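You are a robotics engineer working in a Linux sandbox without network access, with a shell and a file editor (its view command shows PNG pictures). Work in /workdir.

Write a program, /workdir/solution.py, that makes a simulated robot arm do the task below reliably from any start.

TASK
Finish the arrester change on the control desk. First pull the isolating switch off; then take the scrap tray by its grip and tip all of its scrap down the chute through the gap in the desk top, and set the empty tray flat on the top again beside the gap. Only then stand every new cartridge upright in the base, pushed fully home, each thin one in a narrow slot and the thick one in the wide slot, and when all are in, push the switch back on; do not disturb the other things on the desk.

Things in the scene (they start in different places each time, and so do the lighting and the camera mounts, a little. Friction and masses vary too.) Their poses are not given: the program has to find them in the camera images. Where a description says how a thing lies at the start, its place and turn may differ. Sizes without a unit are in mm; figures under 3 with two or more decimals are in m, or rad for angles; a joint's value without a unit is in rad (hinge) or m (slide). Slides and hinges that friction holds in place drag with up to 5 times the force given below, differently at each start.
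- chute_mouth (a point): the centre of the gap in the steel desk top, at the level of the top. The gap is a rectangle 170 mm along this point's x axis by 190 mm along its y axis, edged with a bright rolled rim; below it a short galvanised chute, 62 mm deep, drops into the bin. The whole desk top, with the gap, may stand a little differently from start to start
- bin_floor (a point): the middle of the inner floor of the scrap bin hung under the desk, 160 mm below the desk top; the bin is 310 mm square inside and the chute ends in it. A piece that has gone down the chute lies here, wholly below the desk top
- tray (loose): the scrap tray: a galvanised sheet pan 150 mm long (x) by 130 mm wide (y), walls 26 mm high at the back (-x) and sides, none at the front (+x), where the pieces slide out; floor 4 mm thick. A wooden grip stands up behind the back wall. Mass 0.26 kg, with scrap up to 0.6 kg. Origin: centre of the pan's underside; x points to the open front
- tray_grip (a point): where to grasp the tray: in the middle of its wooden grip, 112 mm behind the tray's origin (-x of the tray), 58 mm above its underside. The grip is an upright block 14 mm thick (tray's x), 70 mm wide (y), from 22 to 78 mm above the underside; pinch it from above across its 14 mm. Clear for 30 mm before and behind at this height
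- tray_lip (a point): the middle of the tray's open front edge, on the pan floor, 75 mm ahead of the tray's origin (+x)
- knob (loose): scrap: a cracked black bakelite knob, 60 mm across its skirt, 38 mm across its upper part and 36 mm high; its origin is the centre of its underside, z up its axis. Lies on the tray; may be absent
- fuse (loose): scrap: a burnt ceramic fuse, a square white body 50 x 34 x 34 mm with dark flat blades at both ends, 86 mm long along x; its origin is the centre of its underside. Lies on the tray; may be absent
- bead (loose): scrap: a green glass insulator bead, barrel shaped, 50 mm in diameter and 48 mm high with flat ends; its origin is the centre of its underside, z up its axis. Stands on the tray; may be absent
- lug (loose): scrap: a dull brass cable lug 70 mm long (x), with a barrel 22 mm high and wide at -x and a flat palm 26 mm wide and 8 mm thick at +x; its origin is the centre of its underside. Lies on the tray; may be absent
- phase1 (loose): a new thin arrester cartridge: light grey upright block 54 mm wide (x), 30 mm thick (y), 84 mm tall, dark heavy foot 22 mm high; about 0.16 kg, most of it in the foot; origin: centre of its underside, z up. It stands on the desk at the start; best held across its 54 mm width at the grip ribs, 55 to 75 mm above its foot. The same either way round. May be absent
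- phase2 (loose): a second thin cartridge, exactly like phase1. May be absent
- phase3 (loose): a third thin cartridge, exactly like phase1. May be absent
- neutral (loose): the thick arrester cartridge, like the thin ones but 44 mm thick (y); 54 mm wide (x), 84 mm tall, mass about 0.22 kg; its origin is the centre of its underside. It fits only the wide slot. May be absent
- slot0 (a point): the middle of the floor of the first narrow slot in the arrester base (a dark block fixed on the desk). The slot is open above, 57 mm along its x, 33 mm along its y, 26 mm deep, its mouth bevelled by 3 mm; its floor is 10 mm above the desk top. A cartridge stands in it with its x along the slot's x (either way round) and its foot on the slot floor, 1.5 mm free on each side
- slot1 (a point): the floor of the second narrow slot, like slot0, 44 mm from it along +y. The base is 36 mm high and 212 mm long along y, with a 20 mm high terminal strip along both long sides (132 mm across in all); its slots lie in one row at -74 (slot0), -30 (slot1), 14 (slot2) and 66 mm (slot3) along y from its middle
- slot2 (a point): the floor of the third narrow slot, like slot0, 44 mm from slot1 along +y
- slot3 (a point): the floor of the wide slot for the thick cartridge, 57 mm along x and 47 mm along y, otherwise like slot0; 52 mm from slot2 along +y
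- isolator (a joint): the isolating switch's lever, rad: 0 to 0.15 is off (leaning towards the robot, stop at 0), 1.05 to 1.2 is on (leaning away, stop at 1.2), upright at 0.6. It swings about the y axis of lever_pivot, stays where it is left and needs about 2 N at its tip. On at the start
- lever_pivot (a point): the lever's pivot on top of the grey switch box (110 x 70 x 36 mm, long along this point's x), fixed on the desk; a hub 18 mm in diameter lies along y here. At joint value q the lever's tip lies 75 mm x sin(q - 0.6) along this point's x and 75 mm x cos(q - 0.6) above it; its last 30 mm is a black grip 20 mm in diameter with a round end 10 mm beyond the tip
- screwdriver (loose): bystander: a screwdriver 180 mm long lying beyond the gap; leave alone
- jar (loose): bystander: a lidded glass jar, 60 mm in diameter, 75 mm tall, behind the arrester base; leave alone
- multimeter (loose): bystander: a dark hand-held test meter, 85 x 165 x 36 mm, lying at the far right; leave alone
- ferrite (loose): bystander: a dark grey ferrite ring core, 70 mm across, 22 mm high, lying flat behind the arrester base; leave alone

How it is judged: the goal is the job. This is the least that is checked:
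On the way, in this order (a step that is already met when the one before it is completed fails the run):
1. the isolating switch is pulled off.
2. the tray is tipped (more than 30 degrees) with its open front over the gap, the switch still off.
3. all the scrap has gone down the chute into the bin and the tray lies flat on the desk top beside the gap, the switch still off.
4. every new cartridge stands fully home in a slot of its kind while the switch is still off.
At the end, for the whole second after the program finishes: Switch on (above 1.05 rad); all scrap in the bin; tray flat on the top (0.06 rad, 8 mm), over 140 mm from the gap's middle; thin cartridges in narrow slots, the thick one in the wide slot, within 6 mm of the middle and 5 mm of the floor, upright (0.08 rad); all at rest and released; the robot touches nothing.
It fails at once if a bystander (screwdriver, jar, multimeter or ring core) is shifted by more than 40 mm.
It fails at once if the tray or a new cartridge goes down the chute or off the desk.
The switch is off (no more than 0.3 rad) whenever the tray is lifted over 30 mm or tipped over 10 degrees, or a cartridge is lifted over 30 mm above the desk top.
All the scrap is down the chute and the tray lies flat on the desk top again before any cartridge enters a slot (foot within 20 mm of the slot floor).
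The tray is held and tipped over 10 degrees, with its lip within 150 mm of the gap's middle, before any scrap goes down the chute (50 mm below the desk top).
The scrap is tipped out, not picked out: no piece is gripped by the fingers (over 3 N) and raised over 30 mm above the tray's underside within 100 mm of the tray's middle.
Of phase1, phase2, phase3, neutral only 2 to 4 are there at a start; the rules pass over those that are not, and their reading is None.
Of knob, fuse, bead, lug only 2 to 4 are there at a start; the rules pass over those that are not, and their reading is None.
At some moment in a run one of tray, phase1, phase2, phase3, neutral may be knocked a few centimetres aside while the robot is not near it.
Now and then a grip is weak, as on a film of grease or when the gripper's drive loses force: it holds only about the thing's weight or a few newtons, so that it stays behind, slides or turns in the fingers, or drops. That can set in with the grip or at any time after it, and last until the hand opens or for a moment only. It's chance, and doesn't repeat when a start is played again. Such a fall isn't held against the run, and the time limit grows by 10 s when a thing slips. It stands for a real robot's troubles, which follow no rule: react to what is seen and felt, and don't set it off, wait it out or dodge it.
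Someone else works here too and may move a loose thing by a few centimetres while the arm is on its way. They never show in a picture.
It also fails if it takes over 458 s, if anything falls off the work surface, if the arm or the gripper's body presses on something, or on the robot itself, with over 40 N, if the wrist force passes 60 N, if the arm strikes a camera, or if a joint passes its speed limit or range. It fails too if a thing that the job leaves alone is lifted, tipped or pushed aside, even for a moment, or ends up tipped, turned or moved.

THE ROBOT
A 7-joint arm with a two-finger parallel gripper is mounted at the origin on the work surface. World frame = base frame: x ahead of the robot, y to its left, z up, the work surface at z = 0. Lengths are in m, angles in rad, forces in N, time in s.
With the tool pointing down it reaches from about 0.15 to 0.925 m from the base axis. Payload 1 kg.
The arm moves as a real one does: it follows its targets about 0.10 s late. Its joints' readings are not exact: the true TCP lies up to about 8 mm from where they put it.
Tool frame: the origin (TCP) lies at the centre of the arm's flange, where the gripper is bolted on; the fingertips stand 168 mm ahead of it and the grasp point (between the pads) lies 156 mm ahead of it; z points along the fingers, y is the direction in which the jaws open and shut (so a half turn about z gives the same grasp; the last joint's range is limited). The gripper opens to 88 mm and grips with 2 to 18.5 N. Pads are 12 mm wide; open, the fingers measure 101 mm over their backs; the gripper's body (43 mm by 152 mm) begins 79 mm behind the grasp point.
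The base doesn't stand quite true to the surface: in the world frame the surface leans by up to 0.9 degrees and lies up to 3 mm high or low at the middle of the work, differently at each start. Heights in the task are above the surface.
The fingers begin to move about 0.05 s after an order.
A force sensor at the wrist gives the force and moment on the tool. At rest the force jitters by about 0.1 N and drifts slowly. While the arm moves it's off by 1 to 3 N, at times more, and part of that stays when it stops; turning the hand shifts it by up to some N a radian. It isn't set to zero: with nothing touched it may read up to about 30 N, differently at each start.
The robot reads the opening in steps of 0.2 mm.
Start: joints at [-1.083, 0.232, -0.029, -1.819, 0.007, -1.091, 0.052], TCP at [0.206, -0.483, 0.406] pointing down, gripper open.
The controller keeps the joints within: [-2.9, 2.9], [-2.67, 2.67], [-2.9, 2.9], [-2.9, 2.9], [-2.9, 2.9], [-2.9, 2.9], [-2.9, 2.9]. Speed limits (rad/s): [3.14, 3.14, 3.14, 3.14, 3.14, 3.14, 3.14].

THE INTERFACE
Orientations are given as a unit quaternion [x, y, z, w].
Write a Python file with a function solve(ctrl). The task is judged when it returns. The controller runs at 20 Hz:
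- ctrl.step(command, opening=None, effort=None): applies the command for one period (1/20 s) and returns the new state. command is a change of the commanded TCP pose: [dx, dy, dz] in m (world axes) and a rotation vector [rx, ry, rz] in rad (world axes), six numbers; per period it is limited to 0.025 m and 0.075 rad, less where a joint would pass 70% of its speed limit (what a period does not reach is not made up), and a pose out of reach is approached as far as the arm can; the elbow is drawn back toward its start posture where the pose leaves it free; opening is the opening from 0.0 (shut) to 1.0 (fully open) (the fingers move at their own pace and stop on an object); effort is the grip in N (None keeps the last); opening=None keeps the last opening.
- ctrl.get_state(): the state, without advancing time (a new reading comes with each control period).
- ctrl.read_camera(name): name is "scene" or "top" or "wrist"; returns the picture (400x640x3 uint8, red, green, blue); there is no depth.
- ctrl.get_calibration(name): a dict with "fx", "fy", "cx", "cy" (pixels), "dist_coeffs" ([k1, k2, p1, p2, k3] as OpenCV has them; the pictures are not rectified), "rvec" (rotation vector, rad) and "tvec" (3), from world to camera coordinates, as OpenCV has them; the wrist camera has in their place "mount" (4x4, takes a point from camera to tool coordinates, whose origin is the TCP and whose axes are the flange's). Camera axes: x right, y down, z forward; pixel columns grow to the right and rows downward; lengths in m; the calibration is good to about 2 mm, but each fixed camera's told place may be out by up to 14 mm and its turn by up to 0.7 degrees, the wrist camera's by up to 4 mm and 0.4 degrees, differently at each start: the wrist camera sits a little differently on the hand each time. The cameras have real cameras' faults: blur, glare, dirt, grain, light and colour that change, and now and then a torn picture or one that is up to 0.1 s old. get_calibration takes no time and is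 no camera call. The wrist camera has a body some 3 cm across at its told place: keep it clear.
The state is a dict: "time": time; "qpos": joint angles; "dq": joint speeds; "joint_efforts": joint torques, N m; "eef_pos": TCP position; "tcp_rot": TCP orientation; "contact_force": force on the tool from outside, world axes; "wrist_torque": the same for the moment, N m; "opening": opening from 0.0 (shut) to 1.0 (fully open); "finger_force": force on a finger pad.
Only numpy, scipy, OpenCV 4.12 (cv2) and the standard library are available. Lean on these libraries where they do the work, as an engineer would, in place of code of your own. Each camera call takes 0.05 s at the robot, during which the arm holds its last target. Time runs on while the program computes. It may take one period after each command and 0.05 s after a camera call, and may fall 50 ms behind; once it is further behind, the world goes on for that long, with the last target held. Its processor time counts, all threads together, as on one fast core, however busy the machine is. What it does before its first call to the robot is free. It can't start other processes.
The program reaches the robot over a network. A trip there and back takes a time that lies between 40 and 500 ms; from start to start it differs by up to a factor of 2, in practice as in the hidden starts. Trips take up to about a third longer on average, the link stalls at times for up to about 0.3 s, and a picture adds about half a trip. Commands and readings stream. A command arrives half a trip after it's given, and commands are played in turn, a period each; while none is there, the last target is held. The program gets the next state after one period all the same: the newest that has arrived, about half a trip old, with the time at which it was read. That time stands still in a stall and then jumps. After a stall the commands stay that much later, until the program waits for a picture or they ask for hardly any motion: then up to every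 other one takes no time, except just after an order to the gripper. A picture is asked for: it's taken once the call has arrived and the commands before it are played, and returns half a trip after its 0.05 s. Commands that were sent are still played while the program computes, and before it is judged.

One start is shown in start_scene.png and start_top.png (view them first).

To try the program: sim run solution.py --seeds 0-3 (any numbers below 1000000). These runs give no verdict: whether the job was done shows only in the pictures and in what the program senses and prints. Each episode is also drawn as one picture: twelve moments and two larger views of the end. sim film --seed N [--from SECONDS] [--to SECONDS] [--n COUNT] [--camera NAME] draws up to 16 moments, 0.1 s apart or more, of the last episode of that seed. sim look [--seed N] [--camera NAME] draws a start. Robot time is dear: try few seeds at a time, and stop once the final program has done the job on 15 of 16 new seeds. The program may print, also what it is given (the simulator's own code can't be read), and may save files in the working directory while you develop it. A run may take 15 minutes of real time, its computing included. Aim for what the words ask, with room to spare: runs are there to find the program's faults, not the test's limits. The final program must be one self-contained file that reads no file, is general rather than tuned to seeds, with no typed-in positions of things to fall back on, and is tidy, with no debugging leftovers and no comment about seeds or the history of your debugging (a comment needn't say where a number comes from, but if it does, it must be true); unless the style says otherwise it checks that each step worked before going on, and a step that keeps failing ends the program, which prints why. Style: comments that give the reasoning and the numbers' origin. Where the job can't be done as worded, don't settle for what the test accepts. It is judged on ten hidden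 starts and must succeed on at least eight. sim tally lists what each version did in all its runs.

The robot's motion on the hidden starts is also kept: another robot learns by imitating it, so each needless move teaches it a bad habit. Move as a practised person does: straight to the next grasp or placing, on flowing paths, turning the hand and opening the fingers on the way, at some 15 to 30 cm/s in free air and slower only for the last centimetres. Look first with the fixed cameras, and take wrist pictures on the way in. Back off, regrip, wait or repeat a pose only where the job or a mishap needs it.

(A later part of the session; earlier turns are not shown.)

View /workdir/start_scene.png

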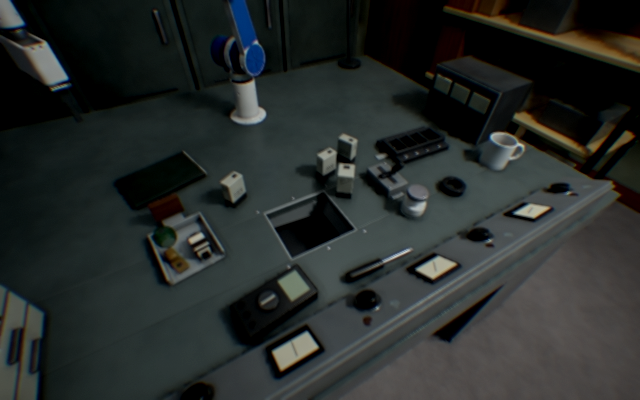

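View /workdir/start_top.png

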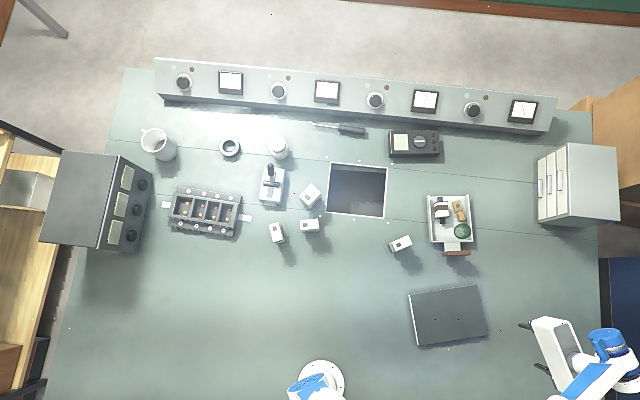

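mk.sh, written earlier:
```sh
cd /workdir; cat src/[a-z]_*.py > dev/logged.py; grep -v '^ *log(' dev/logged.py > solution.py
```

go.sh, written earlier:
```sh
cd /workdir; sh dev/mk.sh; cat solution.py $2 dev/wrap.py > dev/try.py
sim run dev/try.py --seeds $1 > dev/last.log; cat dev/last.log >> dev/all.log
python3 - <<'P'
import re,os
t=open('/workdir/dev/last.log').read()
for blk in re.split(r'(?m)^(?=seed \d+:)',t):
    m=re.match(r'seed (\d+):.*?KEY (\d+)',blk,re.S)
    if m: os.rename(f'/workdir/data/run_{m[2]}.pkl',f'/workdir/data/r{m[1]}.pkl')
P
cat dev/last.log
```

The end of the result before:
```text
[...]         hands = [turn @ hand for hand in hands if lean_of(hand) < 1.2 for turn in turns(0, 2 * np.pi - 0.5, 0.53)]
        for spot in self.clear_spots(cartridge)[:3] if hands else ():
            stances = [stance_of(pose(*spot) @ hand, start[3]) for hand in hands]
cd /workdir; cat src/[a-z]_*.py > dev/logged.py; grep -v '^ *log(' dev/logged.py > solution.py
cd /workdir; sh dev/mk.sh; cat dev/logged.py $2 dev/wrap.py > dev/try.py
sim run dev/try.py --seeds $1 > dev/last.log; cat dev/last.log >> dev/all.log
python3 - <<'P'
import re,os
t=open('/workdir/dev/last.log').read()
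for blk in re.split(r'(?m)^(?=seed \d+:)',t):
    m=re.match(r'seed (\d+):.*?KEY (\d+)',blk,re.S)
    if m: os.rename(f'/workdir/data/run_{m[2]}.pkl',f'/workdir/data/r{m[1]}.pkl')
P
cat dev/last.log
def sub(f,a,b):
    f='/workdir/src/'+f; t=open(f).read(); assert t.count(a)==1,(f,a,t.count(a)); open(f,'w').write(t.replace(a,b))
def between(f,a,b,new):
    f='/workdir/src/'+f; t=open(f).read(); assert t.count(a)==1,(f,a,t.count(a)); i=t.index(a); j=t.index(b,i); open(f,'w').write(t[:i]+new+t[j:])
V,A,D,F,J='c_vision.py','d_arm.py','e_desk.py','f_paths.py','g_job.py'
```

```bash
cd /workdir && sed -n 1600,1700p solution.py; awk 'length>130{print FILENAME": "FNR": "length}' src/*.py; python3 -m pyflakes solution.py; sim tally | tail -40
```

```text
            stances = [stance_of(pose(*spot) @ hand, start[3]) for hand in hands]
            for down in sorted(stances, key=lambda s: np.linalg.norm((s - start)[3:]) + np.linalg.norm(s[4:])):
                if (reachable(down) and room_for_hand(self.desk, bulks, stance_pose(down), width + 0.02) > 0.002
                        and all(map(reachable, line(start, down)[::4]))):
                    return down
        return None

    def put_down(self, cartridge, held, width, down):
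        arm, desk = self.arm, self.desk
        if down is None:
            raise Failure("there is no room to put a cartridge down")
        body = np.vstack([apply(held, corners_of(cartridge.box)), HAND_OUTLINE])
        speed = 0.1 if lean_of(stance_pose(down)) > 0.3 else NEAR   # with the hand leaning, the wrist's joints turn fast
        path = route(desk, line_past_gap(desk, arm.stance, raised(down, 0.03)), body, cartridge, 0.02, speed)
        if not self.set_down(path, down, width):
            raise self.lost(cartridge)
        cartridge.pose = stance_pose(down) @ held
        arm.jaws(width + 0.02)
        arm.hold(5)
        arm.follow([(stance_of(stance_pose(down) @ pose(z=0.06), down[3]), NEAR)])

    def odd_grasps(self, cartridge):
        """Every way of getting the fingers round the cartridge, easiest first."""
        desk, bulks = self.desk, self.desk.obstacles(cartridge)
        grasps = []
        for axis, side, slant in itertools.product(range(3), (-1, 1), np.arange(-5, 6) * 0.16):
            across, width = side * cartridge.pose[:3, axis], (WIDTH, cartridge.thickness * MM, HEIGHT)[axis]
            if abs(across[2]) > 0.65:
                continue
            attitude = rigid(Rotation.align_vectors([across, Z], [Y, Z], (np.inf, 1))[0].as_rotvec()) @ rigid(slant * Y)
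            for height, lift in itertools.product((0.066, 0.052, 0.038) if axis < 2 else (HEIGHT / 2,), (0.004, 0.012)):
                x, y, z = apply(cartridge.pose, height * Z)
                hand = pose(x, y, z + lift) @ attitude
                # A leaning wrist must keep away from the tall things behind the base and to its left.
                wrist = apply(hand, 0.2 * Z)
                if lean_of(hand) > 0.35 and (wrist[0] > desk.gap[0, 3] or wrist[1] > desk.base[1, 3] + 0.08):
                    continue
                stance = stance_of(hand, np.arctan2(y, x))
                cost = lean_of(hand) ** 2 + 0.1 * abs(stance[3] - self.arm.stance[3]) - 5 * height + 30 * lift + (axis == 2)
                grasps += [Grasp(stance, min(width + play, STROKE), width, cost - 20 * play) for play in (0.02, 0.01)]
        return [g for g in sorted(grasps, key=lambda g: g.awkwardness)
                if reachable(g.stance) and room_for_hand(desk, bulks, stance_pose(g.stance), g.opening) > 0.002]

    def stand_clear(self, cartridge):
        """Takes the cartridge any way it can be had and stands it in the clear, the hand leaning
        one way to take it and the other to let go. Failing that, it is laid there for a second go."""
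        grasps = self.odd_grasps(cartridge)
        righting = sorted(grasps, key=lambda g: g.awkwardness + lean_of(inv(cartridge.pose) @ stance_pose(g.stance)) ** 2)
        for tips, choice in ((STOOD, righting), (LAID, grasps)):
            for stance, opening, width, _ in choice[:60]:
                down = self.landing(cartridge, inv(stance_pose(stance)) @ cartridge.pose, width, stance, tips)
                if down is not None:
                    held = self.pick(cartridge, stance, opening, CONTACT)
                    self.arm.follow([(raised(stance_of(stance_pose(stance) @ pose(z=0.02), stance[3]), 0.015), 0.08)])
                    self.put_down(cartridge, held, width, down)
                    return
        cartridge.put_off += 1
        raise Mishap("the fingers cannot get at a cartridge")


def do_job(ctrl):
    arm = Arm(ctrl)
    desk = retry(lambda: Desk(arm.look_from_top()), 4, "survey")
    arm.calibrate_wrist_camera()
    switch, tray, cartridges = SwitchWork(arm, desk), TrayWork(arm, desk), CartridgeWork(arm, desk)
    retry(lambda: switch.throw(LEVER_OFF), 5, "switching off")
    retry(tray.empty, 7, "emptying the tray")
    while desk.loose:
        retry(cartridges.seat_next, 12, "seating")
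    retry(lambda: switch.throw(LEVER_ON), 5, "switching on")
    arm.follow([(raised(arm.stance, 0.05), NEAR)])


def solve(ctrl):
    try:
        do_job(ctrl)
        print("Done.")
    except Failure as failure:
        print("Stopped:", failure)
src/e_desk.py: 172: 134
src/g_job.py: 442: 132
src/g_job.py: 483: 132
versions 1-3: 27 runs
version 4, dev/try.py: 1 runs, on seeds 3; peak wrist force 49 N, highest fall 115 mm, largest shift of a thing to be left alone 0 mm
version 5, dev/try.py: 1 runs, on seeds 3; peak wrist force 1 N, highest fall 0 mm, largest shift of a thing to be left alone 0 mm
version 6, dev/try.py: 4 runs, on seeds 0-3; peak wrist force 37 N, highest fall 145 mm, largest shift of a thing to be left alone 0 mm
version 7, dev/try.py: 1 runs, on seeds 2; peak wrist force 29 N, highest fall 119 mm, largest shift of a thing to be left alone 0 mm
version 8, dev/try.py: 4 runs, on seeds 0,4-6; peak wrist force 37 N, highest fall 164 mm, largest shift of a thing to be left alone 0 mm
version 9, dev/try.py: 4 runs, on seeds 7-10; peak wrist force 36 N, highest fall 137 mm, largest shift of a thing to be left alone 0 mm
version 10, dev/try.py: 4 runs, on seeds 0,4,11-12; peak wrist force 25 N, highest fall 181 mm, largest shift of a thing to be left alone 0 mm
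version 11, dev/try.py: 4 runs, on seeds 5-6,13-14; peak wrist force 38 N, highest fall 161 mm, largest shift of a thing to be left alone 0 mm
version 12, dev/try.py: 4 runs, on seeds 5-6,14-15; peak wrist force 29 N, highest fall 170 mm, largest shift of a thing to be left alone 0 mm
version 13, dev/try.py: 4 runs, on seeds 6,15-17; peak wrist force 35 N, highest fall 124 mm, largest shift of a thing to be left alone 0 mm
version 14, dev/try.py: 4 runs, on seeds 18-21; peak wrist force 21 N, highest fall 179 mm, largest shift of a thing to be left alone 0 mm
version 15, dev/try.py: 4 runs, on seeds 22-25; peak wrist force 33 N, highest fall 183 mm, largest shift of a thing to be left alone 0 mm
The program as it stands hasn't run.
```

```bash
cd /workdir && python3 - <<'E'
import sys; sys.path.insert(0,'dev'); from ed import *
sub(D,'''        return core[:, 2].min() > self.height - 0.004 and not any(
            np.all((apply(inv(where), core) > low) & (apply(inv(where), core) < high), axis=1).any() for where, (low, high) in solids)
''','''        clashes = [np.all((apply(inv(where), core) > low) & (apply(inv(where), core) < high), axis=1)
                   for where, (low, high) in solids]
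        return core[:, 2].min() > self.height - 0.004 and not np.any(clashes)
''')
sub(J,'''            each.blocked += [(desk.base, b) for b in BASE.blocks] + [(c.pose, c.box) for c in desk.cartridges if c.slot is not None]
''','''            each.blocked += desk.filled_base()
''')
sub(J,'''        view.blocked += [(desk.base, b) for b in BASE.blocks] + [(c.pose, c.box) for c in desk.cartridges if c.slot is not None]
''','''        view.blocked += desk.filled_base()
''')
sub(D,'''    def wedged_poses(self):
''','''    def filled_base(self):
        """(pose, box) of the base's walls and of the cartridges seated so far."""
        return [(self.base, b) for b in BASE.blocks] + [(c.pose, c.box) for c in self.cartridges if c.slot is not None]

    def wedged_poses(self):
''')
sub(J,'''        match = refine(view, CARTRIDGE[cartridge.thickness], arm.hand @ held, np.array([0.01, 0.004, 0.005, 0.002, 0.002, 0.003]))
''','''        match = refine(view, CARTRIDGE[cartridge.thickness], arm.hand @ held,
                       np.array([0.01, 0.004, 0.005, 0.002, 0.002, 0.003]))
''')
sub(J,'''        path = [(before, NEAR)] if near else route(self.desk, line(arm.stance, before), without=cartridge, speed=0.2, headroom=0.01)
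''','''        path = ([(before, NEAR)] if near else
                route(self.desk, line(arm.stance, before), without=cartridge, speed=0.2, headroom=0.01))
''')
E
sh dev/mk.sh; awk 'length>130{print FILENAME": "FNR": "length}' solution.py; python3 -m pyflakes solution.py; grep -n "log(" src/*.py | grep -v np.log | head -50; cat dev/drop.py; cat dev/wrap.py
```

```text
src/d_arm.py:143:            log("CATCH UP", np.round(self.lag, 3))
src/d_arm.py:185:        log("fingers", round(match.score, 2), show(inv(match.pose) @ hand))
src/e_desk.py:112:            log(name, round(match.score, 2), show(match.pose))
src/e_desk.py:122:        log("jar", show(self.jar), round(view.score(JAR, self.jar, 1.5), 2))
src/e_desk.py:198:        log("top:", *[f"[{t} {m.score:.2f} {np.round(m.pose[:2, 3] * 1e3)}]" for t, m in hits])
src/e_desk.py:208:            log("wrist:", *[f"[{t} {m.score:.2f} {show(m.pose)}]" for t, m in hits])
src/g_job.py:121:        log("lever", round(angles[misses.argmin()], 3), round(match.score, 2), round(misses.min(), 1))
src/g_job.py:136:        log("switch", round(match.score, 2), show(match.pose), np.round((match.pose - desk.switch)[:3, 3] * 1e3, 1))
src/g_job.py:203:        log("tray", round(match.score, 2), show(match.pose), np.round((match.pose - tray)[:3, 3] * 1e3, 1))
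src/g_job.py:246:        log("TRAY ALARM", show(tray), round(arm.opening * 1e3, 1), arm.state["finger_force"])
src/g_job.py:281:        log("tray in hand", round(planned.score, 2), round(match.score, 2), show(grasp))
src/g_job.py:295:        log("bare?", np.sum(np.linalg.norm(slope, axis=1) > max(0.08, 2.5 * noise)))
src/g_job.py:321:        log("down", round(match.score, 2), show(match.pose))
src/g_job.py:433:        log("fallen?", *[f"{m.score:.2f} {show(m.pose)}" for m in matches[:2]])
src/g_job.py:447:        log("two views", round(best_of(matches).score, 2), round(match.score, 2), show(match.pose) if match.score else "")
src/g_job.py:463:            log("top fallen?", *[f"{m.score:.2f} {show(m.pose)}" for m in matches[:2]])
src/g_job.py:502:            log("shifted?", round(match.score, 2), round(other.score, 2), show(inv(hand) @ other.pose))
src/g_job.py:505:        log("held", round(match.score, 2), show(inv(hand) @ match.pose), round(self.arm.opening * 1e3, 1))
src/g_job.py:535:            log("CARTRIDGE ALARM", show(arm.hand), round(arm.opening * 1e3, 1), arm.state["finger_force"])
src/g_job.py:580:            log("base", round(match.score, 2), show(match.pose), np.round((match.pose - desk.base)[:3, 3] * 1e3, 1))
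src/g_job.py:615:        log("caught", np.round(push, 1), round(((arm.hand @ held)[2, 3] - foot) * 1e3, 1))
src/g_job.py:627:        log("seated", round(match.score, 2), show(inv(desk.slot_pose(slot)) @ match.pose), np.round(np.degrees(at[4:]), 1))
src/g_job.py:703:                    log("stand clear", len(tips), np.round(stance, 2), np.round(down, 2), opening)

_rng=np.random.default_rng(); _SAB={'t':None}
_bring=CartridgeWork.bring_to_slot
def _bring2(self,c,held):
    if not getattr(c,'sab',False):
        c.sab=True; d=np.linalg.norm(self.desk.slot_pose(self.slot_for(c))[:2,3]-self.arm.stance[:2])
        _SAB['t']=int((0.55+_rng.uniform(0,1)*(d/0.27+0.1))/0.05); log('WILL DROP',_SAB['t'],round(d,2))
    try: return _bring(self,c,held)
    finally:
        if (_SAB['t'] or 0)>0: _SAB['t']=None
_regrip=CartridgeWork.regrip
def _regrip2(self,*a):
    _SAB['t']=None; return _regrip(self,*a)
CartridgeWork.regrip=_regrip2
CartridgeWork.bring_to_slot=_bring2
_send=Arm.send
def _send2(self,stance):
    if _SAB['t'] is not None and _SAB['t']<=0 and self.order.get('opening',0)>.9: _SAB['t']=None
    if _SAB['t'] is not None:
        _SAB['t']-=1
        if _SAB['t']==0: self.order={'opening':59/88}
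        if _SAB['t']==-4: self.order={'opening':0.0} if self.state['opening']<.7 and not _SAB.get('open') else {}; _SAB['t']=None
    _send(self,stance)
Arm.send=_send2

# ---- development wrapper
import pickle, time as _time, traceback
_REC={'steps':[],'pics':[],'log':[]}
_NOW=[0.0]
def log(*a):
    s=f'{_NOW[0]:5.1f} #{len(_REC["pics"])-1} '+' '.join(str(x) for x in a); print(s); _REC['log'].append(s)
def show(T): return f'{np.round(T[:3,3]*1e3,1)} {np.round(Rotation.from_matrix(T[:3,:3]).as_euler("ZYX",degrees=True),1)}'
class _Ctrl:
    def __init__(s,c): s.c=c
    def get_calibration(s,n): return s.c.get_calibration(n)
    def get_state(s): return s.c.get_state()
    def step(s,cmd,opening=None,effort=None):
        st=s.c.step(cmd,opening,effort); _NOW[0]=st['time']; _REC['steps'].append((np.array(cmd),opening,effort,st)); return st
    def read_camera(s,n):
        im=s.c.read_camera(n); st=s.c.get_state(); _NOW[0]=st['time']; _REC['pics'].append((n,im,st,len(_REC['steps']))); return im
_solve=solve
def solve(ctrl):
    np.set_printoptions(suppress=True,linewidth=200,legacy='1.25')
    _REC['cal']={n:ctrl.get_calibration(n) for n in ('scene','top','wrist')}
    try: _solve(_Ctrl(ctrl))
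    except Exception: print(traceback.format_exc())
    _REC['end']={n:ctrl.read_camera(n) for n in ('top',)}
    key='%d'%(_time.time()*1e6); pickle.dump(_REC,open('/workdir/data/run_%s.pkl'%key,'wb')); print('KEY',key)
```

```bash
cd /workdir && sh dev/go.sh 23-24 dev/drop.py | cut -c1-220
```

```text
seed 23: ran (169.08 s, 31.82 s of it while the program computed)
  peaks (forces smoothed over 0.04 s; joint_speed as a share of its limit): {'wrist_N': 9.2, 'joint_speed': 0.47}; upsets: ['phase2 was moved 27 mm at 3.5 s', 'neutral knocked at 36.3 s']
  printed:
      0.3 #0 gap 0.85 [616.5 -54.3   0. ] [-0.5  0.   0. ]
      0.3 #0 base 0.85 [442.4 395.4   0. ] [-6.8  0.   0. ]
      0.3 #0 switch 0.87 [591.2 209.3   0. ] [7. 0. 0.]
      0.3 #0 tray 0.85 [ 439.  -283.9    0. ] [150.7   0.    0. ]
      0.3 #0 jar [710.5 197.7   0. ] [0. 0. 0.] 0.96
      0.3 #0 top: [44 0.93 [474.   1.]] [30 0.88 [534. 121.]] [30 0.87 [417. 184.]]
      1.1 #1 fingers 0.96 [-0.7  1.3 -4.1] [ 0. -0.  0.]
      5.3 #2 switch 0.87 [589.7 216.1   6.8] [ 7.1 -0.  -0. ] [-1.5  6.8  6.8]
      5.3 #2 lever 1.115 0.79 1.6
      8.6 #3 lever -0.02 0.99 4.9
     12.1 #4 tray 0.99 [ 440.7 -277.3    7.5] [150.5   0.2   0.1] [ 3.2 -0.2  0.7]
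     13.8 #5 top: [44 0.91 [471.   7.]] [30 0.88 [555. 145.]] [30 0.86 [414. 190.]]
     18.2 #6 tray in hand 0.67 0.67 [-112.5   -1.2   48.7] [-89.9   0.4  -0. ]
     18.2 #6 bare? 3
     20.9 #7 down 0.97 [ 562.9 -297.3    8.4] [89.6  0.  -0.4]
     23.9 #8 wrist: [44 0.97 [473.4   8.2   6.7] [13.7 -0.1  0.1]]
     25.3 #9 top: [30 0.88 [555. 145.]] [30 0.86 [414. 190.]]
     25.3 #9 WILL DROP 32 0.46
     27.5 #9 CARTRIDGE ALARM [457.5 329.7 167.1] [-90.9   0.1   0.2] 52.7 0.0
    seating: a cartridge slipped out of the fingers
     29.4 #11 wrist:
     29.4 #11 wrist:
     29.4 #11 fallen? 0.74 [445.4 477.   65.9] [-87.3 -82.7 170.2] 0.69 [457.2 429.7  21.1] [ 172.8    1.2 -109.6]
     32.3 #12 two views 0.71 0.5 [450.  467.9  78.4] [-123.1  -82.8 -156.1]
     37.2 #13 top: [30 0.89 [408. 187.]] [30 0.89 [555. 145.]]
     37.2 #13 top fallen?
    seating: a cartridge is not where it was
     43.0 #14 wrist:
     43.0 #14 wrist:
     43.0 #14 fallen? 0.67 [373.2 378.4  21.2] [83.8  2.5 92.5] 0.66 [444.8 426.3  58.6] [174.2  -3.1 -85.6]
     45.3 #15 two views 0.61 0.56 [440.8 373.3  63.8] [ -7.3   0.7 -88.6]
     49.7 #16 top: [30 0.89 [408. 187.]] [30 0.89 [555. 145.]]
     49.7 #16 top fallen?
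    seating: a cartridge is not where it was
     55.1 #17 wrist:
     55.1 #17 wrist:
     55.1 #17 fallen? 0.66 [373.3 378.1  21.1] [83.8  2.6 92.6] 0.64 [468.9 443.5  77.8] [ 121.8   83.2 -141.2]
     58.0 #18 two views 0.56 0.51 [444.4 387.1  78.5] [  61.8  -82.6 -156.6]
     62.6 #19 top: [30 0.89 [408. 187.]] [30 0.89 [555. 145.]]
     62.6 #19 top fallen?
    seating: a cartridge is not where it was
     68.5 #20 wrist:
     68.5 #20 wrist:
     68.5 #20 fallen? 0.69 [454.5 376.7  50.8] [172.5  -0.7  85.8] 0.67 [444.9 426.5  58.6] [-6.3  3.6 86.4]
     71.2 #21 two views 0.55 0.52 [451.9 371.7  63. ] [173.   -8.7  88.8]
     76.3 #22 top: [30 0.90 [408. 187.]] [30 0.89 [555. 145.]]
     76.3 #22 top fallen?
    seating: a cartridge is not where it was
     81.6 #23 wrist:
     81.6 #23 wrist:
     81.6 #23 fallen? 0.65 [373.2 377.9  22.3] [-96.1  -2.7 -93.9] 0.65 [445.1 425.8  58.3] [174.   -3.  -85.3]
     84.2 #24 two views 0.59 0.51 [444.6 387.3  78. ] [  69.   -83.  -164.4]
     88.7 #25 top: [30 0.90 [408. 187.]] [30 0.89 [555. 145.]]
     88.7 #25 top fallen?
    seating: a cartridge is not where it was
     94.3 #26 wrist:
     94.3 #26 wrist:
     94.3 #26 fallen? 0.65 [468.7 444.7  78.7] [ 111.8   79.3 -151.1] 0.65 [444.9 426.   58.2] [174.   -3.2 -85.5]
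     96.7 #27 two views 0.59 0.49 [469.7 439.4  86.3] [ 120.1   83.9 -142.6]
    101.8 #28 top: [30 0.90 [408. 187.]] [30 0.89 [555. 145.]]
    101.8 #28 top fallen?
    seating: a cartridge is not where it was
    107.5 #29 wrist:
    107.5 #29 wrist:
    107.5 #29 fallen? 0.66 [455.3 391.7  21.2] [169.9   2.5  68.1] 0.65 [373.  378.1  20.8] [-96.2  -2.1 -92.6]
    110.6 #30 two views 0.6 0.46 [443.3 388.1  74. ] [  60.7  -82.1 -155.6]
    115.6 #31 top: [30 0.90 [408. 187.]] [30 0.89 [555. 145.]]
    115.6 #31 top fallen?
    seating: a cartridge is not where it was
    121.0 #32 wrist:
    121.0 #32 wrist:
    121.0 #32 fallen? 0.66 [469.3 443.7  78.5] [-68.7 -82.9 151.6] 0.64 [378.8 378.7  30.4] [83.4  0.  90.5]
    123.3 #33 two views 0.62 0.51 [468.8 438.   82.7] [-20.4 -86.  103.5]
    128.3 #34 top: [30 0.90 [408. 187.]] [30 0.89 [555. 145.]]
    128.3 #34 top fallen?
    seating: a cartridge is not where it was
    134.4 #35 wrist:
    134.4 #35 wrist:
    134.4 #35 fallen? 0.66 [445.  425.9  58.3] [173.9  -3.  -85.5] 0.66 [373.3 378.   21.2] [83.8  2.3 92.7]
    136.7 #36 two views 0.6 0.51 [444.7 387.2  78.2] [-111.1   83.1  164.1]
    141.1 #37 top: [30 0.89 [408. 187.]] [30 0.89 [555. 145.]]
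    141.1 #37 top fallen?
    seating: a cartridge is not where it was
    146.9 #38 wrist:
    146.9 #38 wrist:
    146.9 #38 fallen? 0.67 [445.  426.5  58.7] [173.7  -3.6 -86.6] 0.65 [469.4 443.   78.2] [-64.7 -84.4 147.5]
    149.3 #39 two views 0.51 0.51 [444.6 387.2  78.3] [  66.1  -83.  -161.3]
    153.9 #40 top: [30 0.90 [408. 187.]] [30 0.89 [555. 145.]]
    153.9 #40 top fallen?
    seating: a cartridge is not where it was
    159.2 #41 wrist:
    159.2 #41 wrist:
    159.2 #41 fallen? 0.66 [445.1 425.8  58.3] [-6.   2.7 85.3] 0.65 [469.8 443.5  78.3] [ 105.4   83.7 -157.4]
    161.4 #42 two views 0.64 0.51 [440.6 427.6  51.9] [-7.1 10.6 87.2]
    165.8 #43 top: [30 0.89 [408. 187.]] [30 0.89 [555. 145.]]
    165.8 #43 top fallen?
    seating: a cartridge is not where it was
    Stopped: seating failed 12 times
    KEY 1799224662449269
seed 24: ran (149.6 s, 10.34 s of it while the program computed)
  peaks (forces smoothed over 0.04 s; joint_speed as a share of its limit): {'wrist_N': 37.61, 'joint_speed': 0.69}; upsets: ['phase1 was moved 35 mm at 7.7 s', 'phase1 knocked at 32.8 s']
  printed:
      0.3 #0 gap 0.95 [592.7 -39.5   0. ] [-0.5  0.   0. ]
      0.3 #0 base 0.82 [510.4 433.8   0. ] [11.1  0.   0. ]
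      0.3 #0 switch 0.86 [699.6 113.2   0. ] [-9.8  0.   0. ]
      0.3 #0 tray 0.89 [ 517.8 -406.9    0. ] [-120.8    0.     0. ]
      0.3 #0 jar [698.7 236.5   0. ] [0. 0. 0.] 0.97
      0.3 #0 top: [30 0.91 [480. 103.]] [30 0.90 [441. 220.]] [44 0.88 [423. -95.]]
      1.2 #1 fingers 0.97 [-4.7 -2.  -0.6] [-0. -0. -0.]
      5.3 #2 switch 0.87 [711.5  91.    6.4] [-10.5  -0.    0. ] [ 11.8 -22.2   6.4]
      5.3 #2 lever 1.11 0.97 2.7
      8.6 #3 lever 0.005 1.0 2.1
     11.5 #4 tray 0.92 [ 527.9 -431.3    1. ] [-120.4    0.     0. ] [-1.7 -2.2 -5.4]
     13.1 #5 top: [30 0.90 [492.  82.]] [30 0.89 [423. 184.]]
     18.8 #6 tray in hand 0.67 0.67 [-111.8    0.3   51.9] [90.1  0.3  0.1]
     18.8 #6 bare? 96
    pouring: scrap seems to be left on the tray, shaking it
     23.9 #7 down 0.85 [ 512.8 -311.6   -0.1] [-0.4 -0.2  0.1]
     23.9 #7 bare? 0
     27.3 #8 wrist: [44 0.87 [ 433.1 -114.2    0.8] [33.3 -0.   0.1]] [44 0.40 [489.9 -46.2   6.6] [92.4  0.  -0. ]] [44 0.35 [ 479.4 -145.3    6.3] [167.3  -0.    0. ]]
     28.9 #9 top: [30 0.90 [423. 184.]] [30 0.89 [492.  82.]]
     28.9 #9 WILL DROP 45 0.6
     31.9 #9 CARTRIDGE ALARM [499.6 385.1 159.8] [-75.8   0.    0.2] 43.1 0.0
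    seating: a cartridge slipped out of the fingers
     33.4 #10 wrist:
     33.4 #10 wrist:
     33.4 #10 fallen? 0.89 [437.7 322.1  39.4] [  -2.6   87.8 -164.1] 0.74 [525.8 391.6  49.8] [-169.4    2.9  -17.6]
     36.0 #11 two views 0.91 0.91 [434.6 323.   33.1] [ 75.1  88.4 -86.5]
     36.0 #11 stand clear 1 [ 0.37  0.34  0.04 -0.35 -0.8   0.04] [ 0.39  0.33  0.07 -0.51  0.77  0.  ] 0.064
     40.2 #12 top: [30 0.90 [492.  82.]] [30 0.88 [435. 124.]] [44 0.83 [381. 325.]]
    seating: a cartridge had to be put in the clear first
     49.2 #13 wrist: [44 0.97 [388.2 328.6   8. ] [-28.8   0.1   0. ]] [44 0.40 [436.4 319.6   6.9] [180.  -0.   0.]]
     52.2 #14 top: [30 0.90 [492.  82.]] [30 0.88 [435. 124.]]
     55.9 #15 held 0.85 [  0.5   0.5 -64. ] [-90.1   0.    0.2] 53.7
     55.9 #15 base 0.94 [525.4 414.7  12. ] [10.7 -0.   0.2] [3.2 3.1 5.6]
     58.4 #16 seated 0.95 [0.7 0.6 0.9] [179.9   0.    0.3] [0. 0.]
     61.2 #17 wrist: [30 0.99 [491.2  83.2   8. ] [-146.    0.   -0.]] [30 0.87 [435.4 129.8   4.5] [-127.1    0.     0. ]]
     62.6 #18 top: [44 0.52 [687. 208.]]
     62.6 #18 WILL DROP 23 0.31
     64.3 #18 CARTRIDGE ALARM [469.7 240.6 185.3] [-53.2  -0.1   0.3] 46.2 0.0
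    seating: a cartridge slipped out of the fingers
     65.9 #19 wrist: [30 0.59 [507.3 185.7   7.2] [-105.9    0.     0. ]]
     65.9 #19 wrist:
     65.9 #19 fallen? 0.96 [501.4 196.7  29.4] [-112.    -1.6  -90.3] 0.96 [502.5 196.5  24.9] [-112.1   -1.4  -86.7]
     69.2 #20 two views 0.97 0.97 [503.2 197.8  21.3] [-111.7    2.9  -88.1]
     69.2 #20 stand clear 4 [ 0.56  0.17  0.03 -0.38 -0.    0.05] [ 0.47  0.17  0.03 -0.51  0.03 -0.  ] 0.074
     73.1 #21 top:
    seating: a cartridge had to be put in the clear first
     79.9 #22 wrist: [30 0.92 [491.9  85.9   9.4] [-146.6   -0.     0. ]] [44 0.45 [528.3 300.8   6.9] [-169.5   -0.    -0. ]] [30 0.45 [493.4 135.9   6.6] [-171.8    0.    -0. ]]
     79.9 #22 wrist: [30 0.36 [496.4 294.1   7.2] [-54.7   0.   -0. ]] [44 0.45 [528.3 300.8   6.9] [-169.5   -0.    -0. ]] [30 0.33 [479.  131.1   6.4] [133.8   0.   -0. ]] [30 0.26 [473.8  90.6   8.3] [-56.5   0.    0.
     79.9 #22 fallen? 0.73 [413.1 199.   23.2] [61.2  0.2 86.7] 0.73 [413.2 199.   23.2] [61.2  0.1 86.6]
     82.2 #23 two views 0.91 0.91 [411.7 200.8  20.8] [61.1 -1.2 90.3]
     82.2 #23 stand clear 1 [ 0.45  0.18  0.02 -0.49  0.48  0.02] [ 0.44  0.18  0.04 -0.52 -1.1   0.  ] 0.074
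     86.0 #24 top:
     92.7 #24 CATCH UP [ 0.003  0.006 -0.004 -0.043 -0.024  0.074]
    seating: a cartridge had to be put in the clear first
     97.1 #25 wrist: [30 0.91 [448.1 178.6   6. ] [-120.    -0.    -0.1]] [30 0.92 [491.6  88.5   7.9] [-144.5   -0.     0. ]] [30 0.55 [457.3 134.7   7.6] [58.8  0.   0. ]] [44 0.44 [493.2 168.7   5.6] [174.   0.   0.]]
     98.9 #26 top: [30 0.90 [492.  82.]] [44 0.52 [687. 208.]]
    101.9 #27 held 0.82 [ -0.1   0.4 -62.1] [-90.    0.   -0.5] 54.0
    101.9 #27 base 0.93 [525.4 414.6  11.5] [10.6 -0.1  0.4] [ 0.  -0.1 -0.5]
    104.1 #27 caught [-2.7 -2.  15. ] 24.9
    seating: the cartridge caught on the slot's rim
    105.5 #28 held 0.84 [ -0.2   0.4 -61.9] [-90.1   0.1  -0.8] 54.0
    105.5 #28 base 0.92 [525.5 414.5  11.2] [10.6 -0.2  0.6] [ 0.1 -0.1 -0.2]
    107.6 #28 caught [-2.9 -1.9 17. ] 25.2
    seating: the cartridge caught on the slot's rim
    109.2 #29 held 0.86 [ -0.2   0.5 -61.8] [-90.1   0.1  -0.9] 54.0
    109.2 #29 base 0.93 [525.6 414.5  11. ] [10.6 -0.2  0.7] [ 0.  -0.  -0.2]
    111.8 #30 seated 0.93 [-0.9 -0.3  0.3] [180.    0.1  -0.2] [0. 0.]
    114.7 #31 wrist: [30 0.87 [491.6  83.8   4.7] [-146.5    0.    -0.1]] [44 0.59 [506.7  40.2   7.9] [86.5 -0.   0. ]]
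    116.2 #32 top:
    116.2 #32 WILL DROP 30 0.3
    118.3 #32 CARTRIDGE ALARM [530.5 375.  183.9] [-78.6  -0.2   0.3] 47.5 0.0
    seating: a cartridge slipped out of the fingers
    119.7 #33 wrist: [30 0.65 [544.4 298.9   7.4] [-169.4   -0.     0. ]]
    119.7 #33 wrist:
    119.7 #33 fallen? 0.83 [537.6 349.6  39.4] [-169.8    1.   -40.8] 0.83 [537.6 349.5  39.7] [-169.8    1.   -40.8]
    123.3 #34 two views 0.78 0.78 [537.1 350.   38.6] [-169.9    0.3  -41.2]
    123.3 #34 stand clear 1 [ 0.54  0.31  0.09 -1.39  0.32  0.01] [ 0.45  0.21  0.08 -1.56 -0.4   0.  ] 0.074
    126.9 #35 top:
    seating: a cartridge had to be put in the clear first
    134.0 #36 wrist: [30 0.84 [445.5 210.6   5.6] [-178.6    0.1   -0.2]] [44 0.68 [443.5 167.1   7.8] [85.1 -0.  -0. ]] [30 0.29 [495.3 258.6   6.4] [-175.7    0.     0. ]] [44 0.41 [550.6 288.4   6.6] [-97.3  -0.    0.
    135.8 #37 top: [44 0.53 [687. 208.]]
    138.4 #38 held 0.85 [ -1.4   0.6 -62.1] [-89.9   0.2  -1.2] 54.0
    138.4 #38 base 0.93 [525.4 414.4  11. ] [10.7 -0.2  0.7] [-0.1 -0.2 -0.1]
    141.0 #39 seated 0.97 [-0.8 -0.1 -0. ] [-180.     0.    -0.8] [0. 0.]
    143.7 #40 switch 0.82 [711.2  91.9   6.2] [-10.4  -0.1   0. ] [-0.3  0.9 -0.2]
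    143.7 #40 lever 0.025 1.0 2.5
    146.9 #41 lever 1.18 0.96 4.7
    Done.
    KEY 1799224672530372
seed 23 drawn, picture: /workdir/pics/film_68_23.png
seed 24 drawn, picture: /workdir/pics/film_68_24.png
2 run
```

View /workdir/pics/film_68_23.png

```bash
cd /workdir && python3 dev/show.py 23 11 12 13 14
```

View /workdir/pics/a.png

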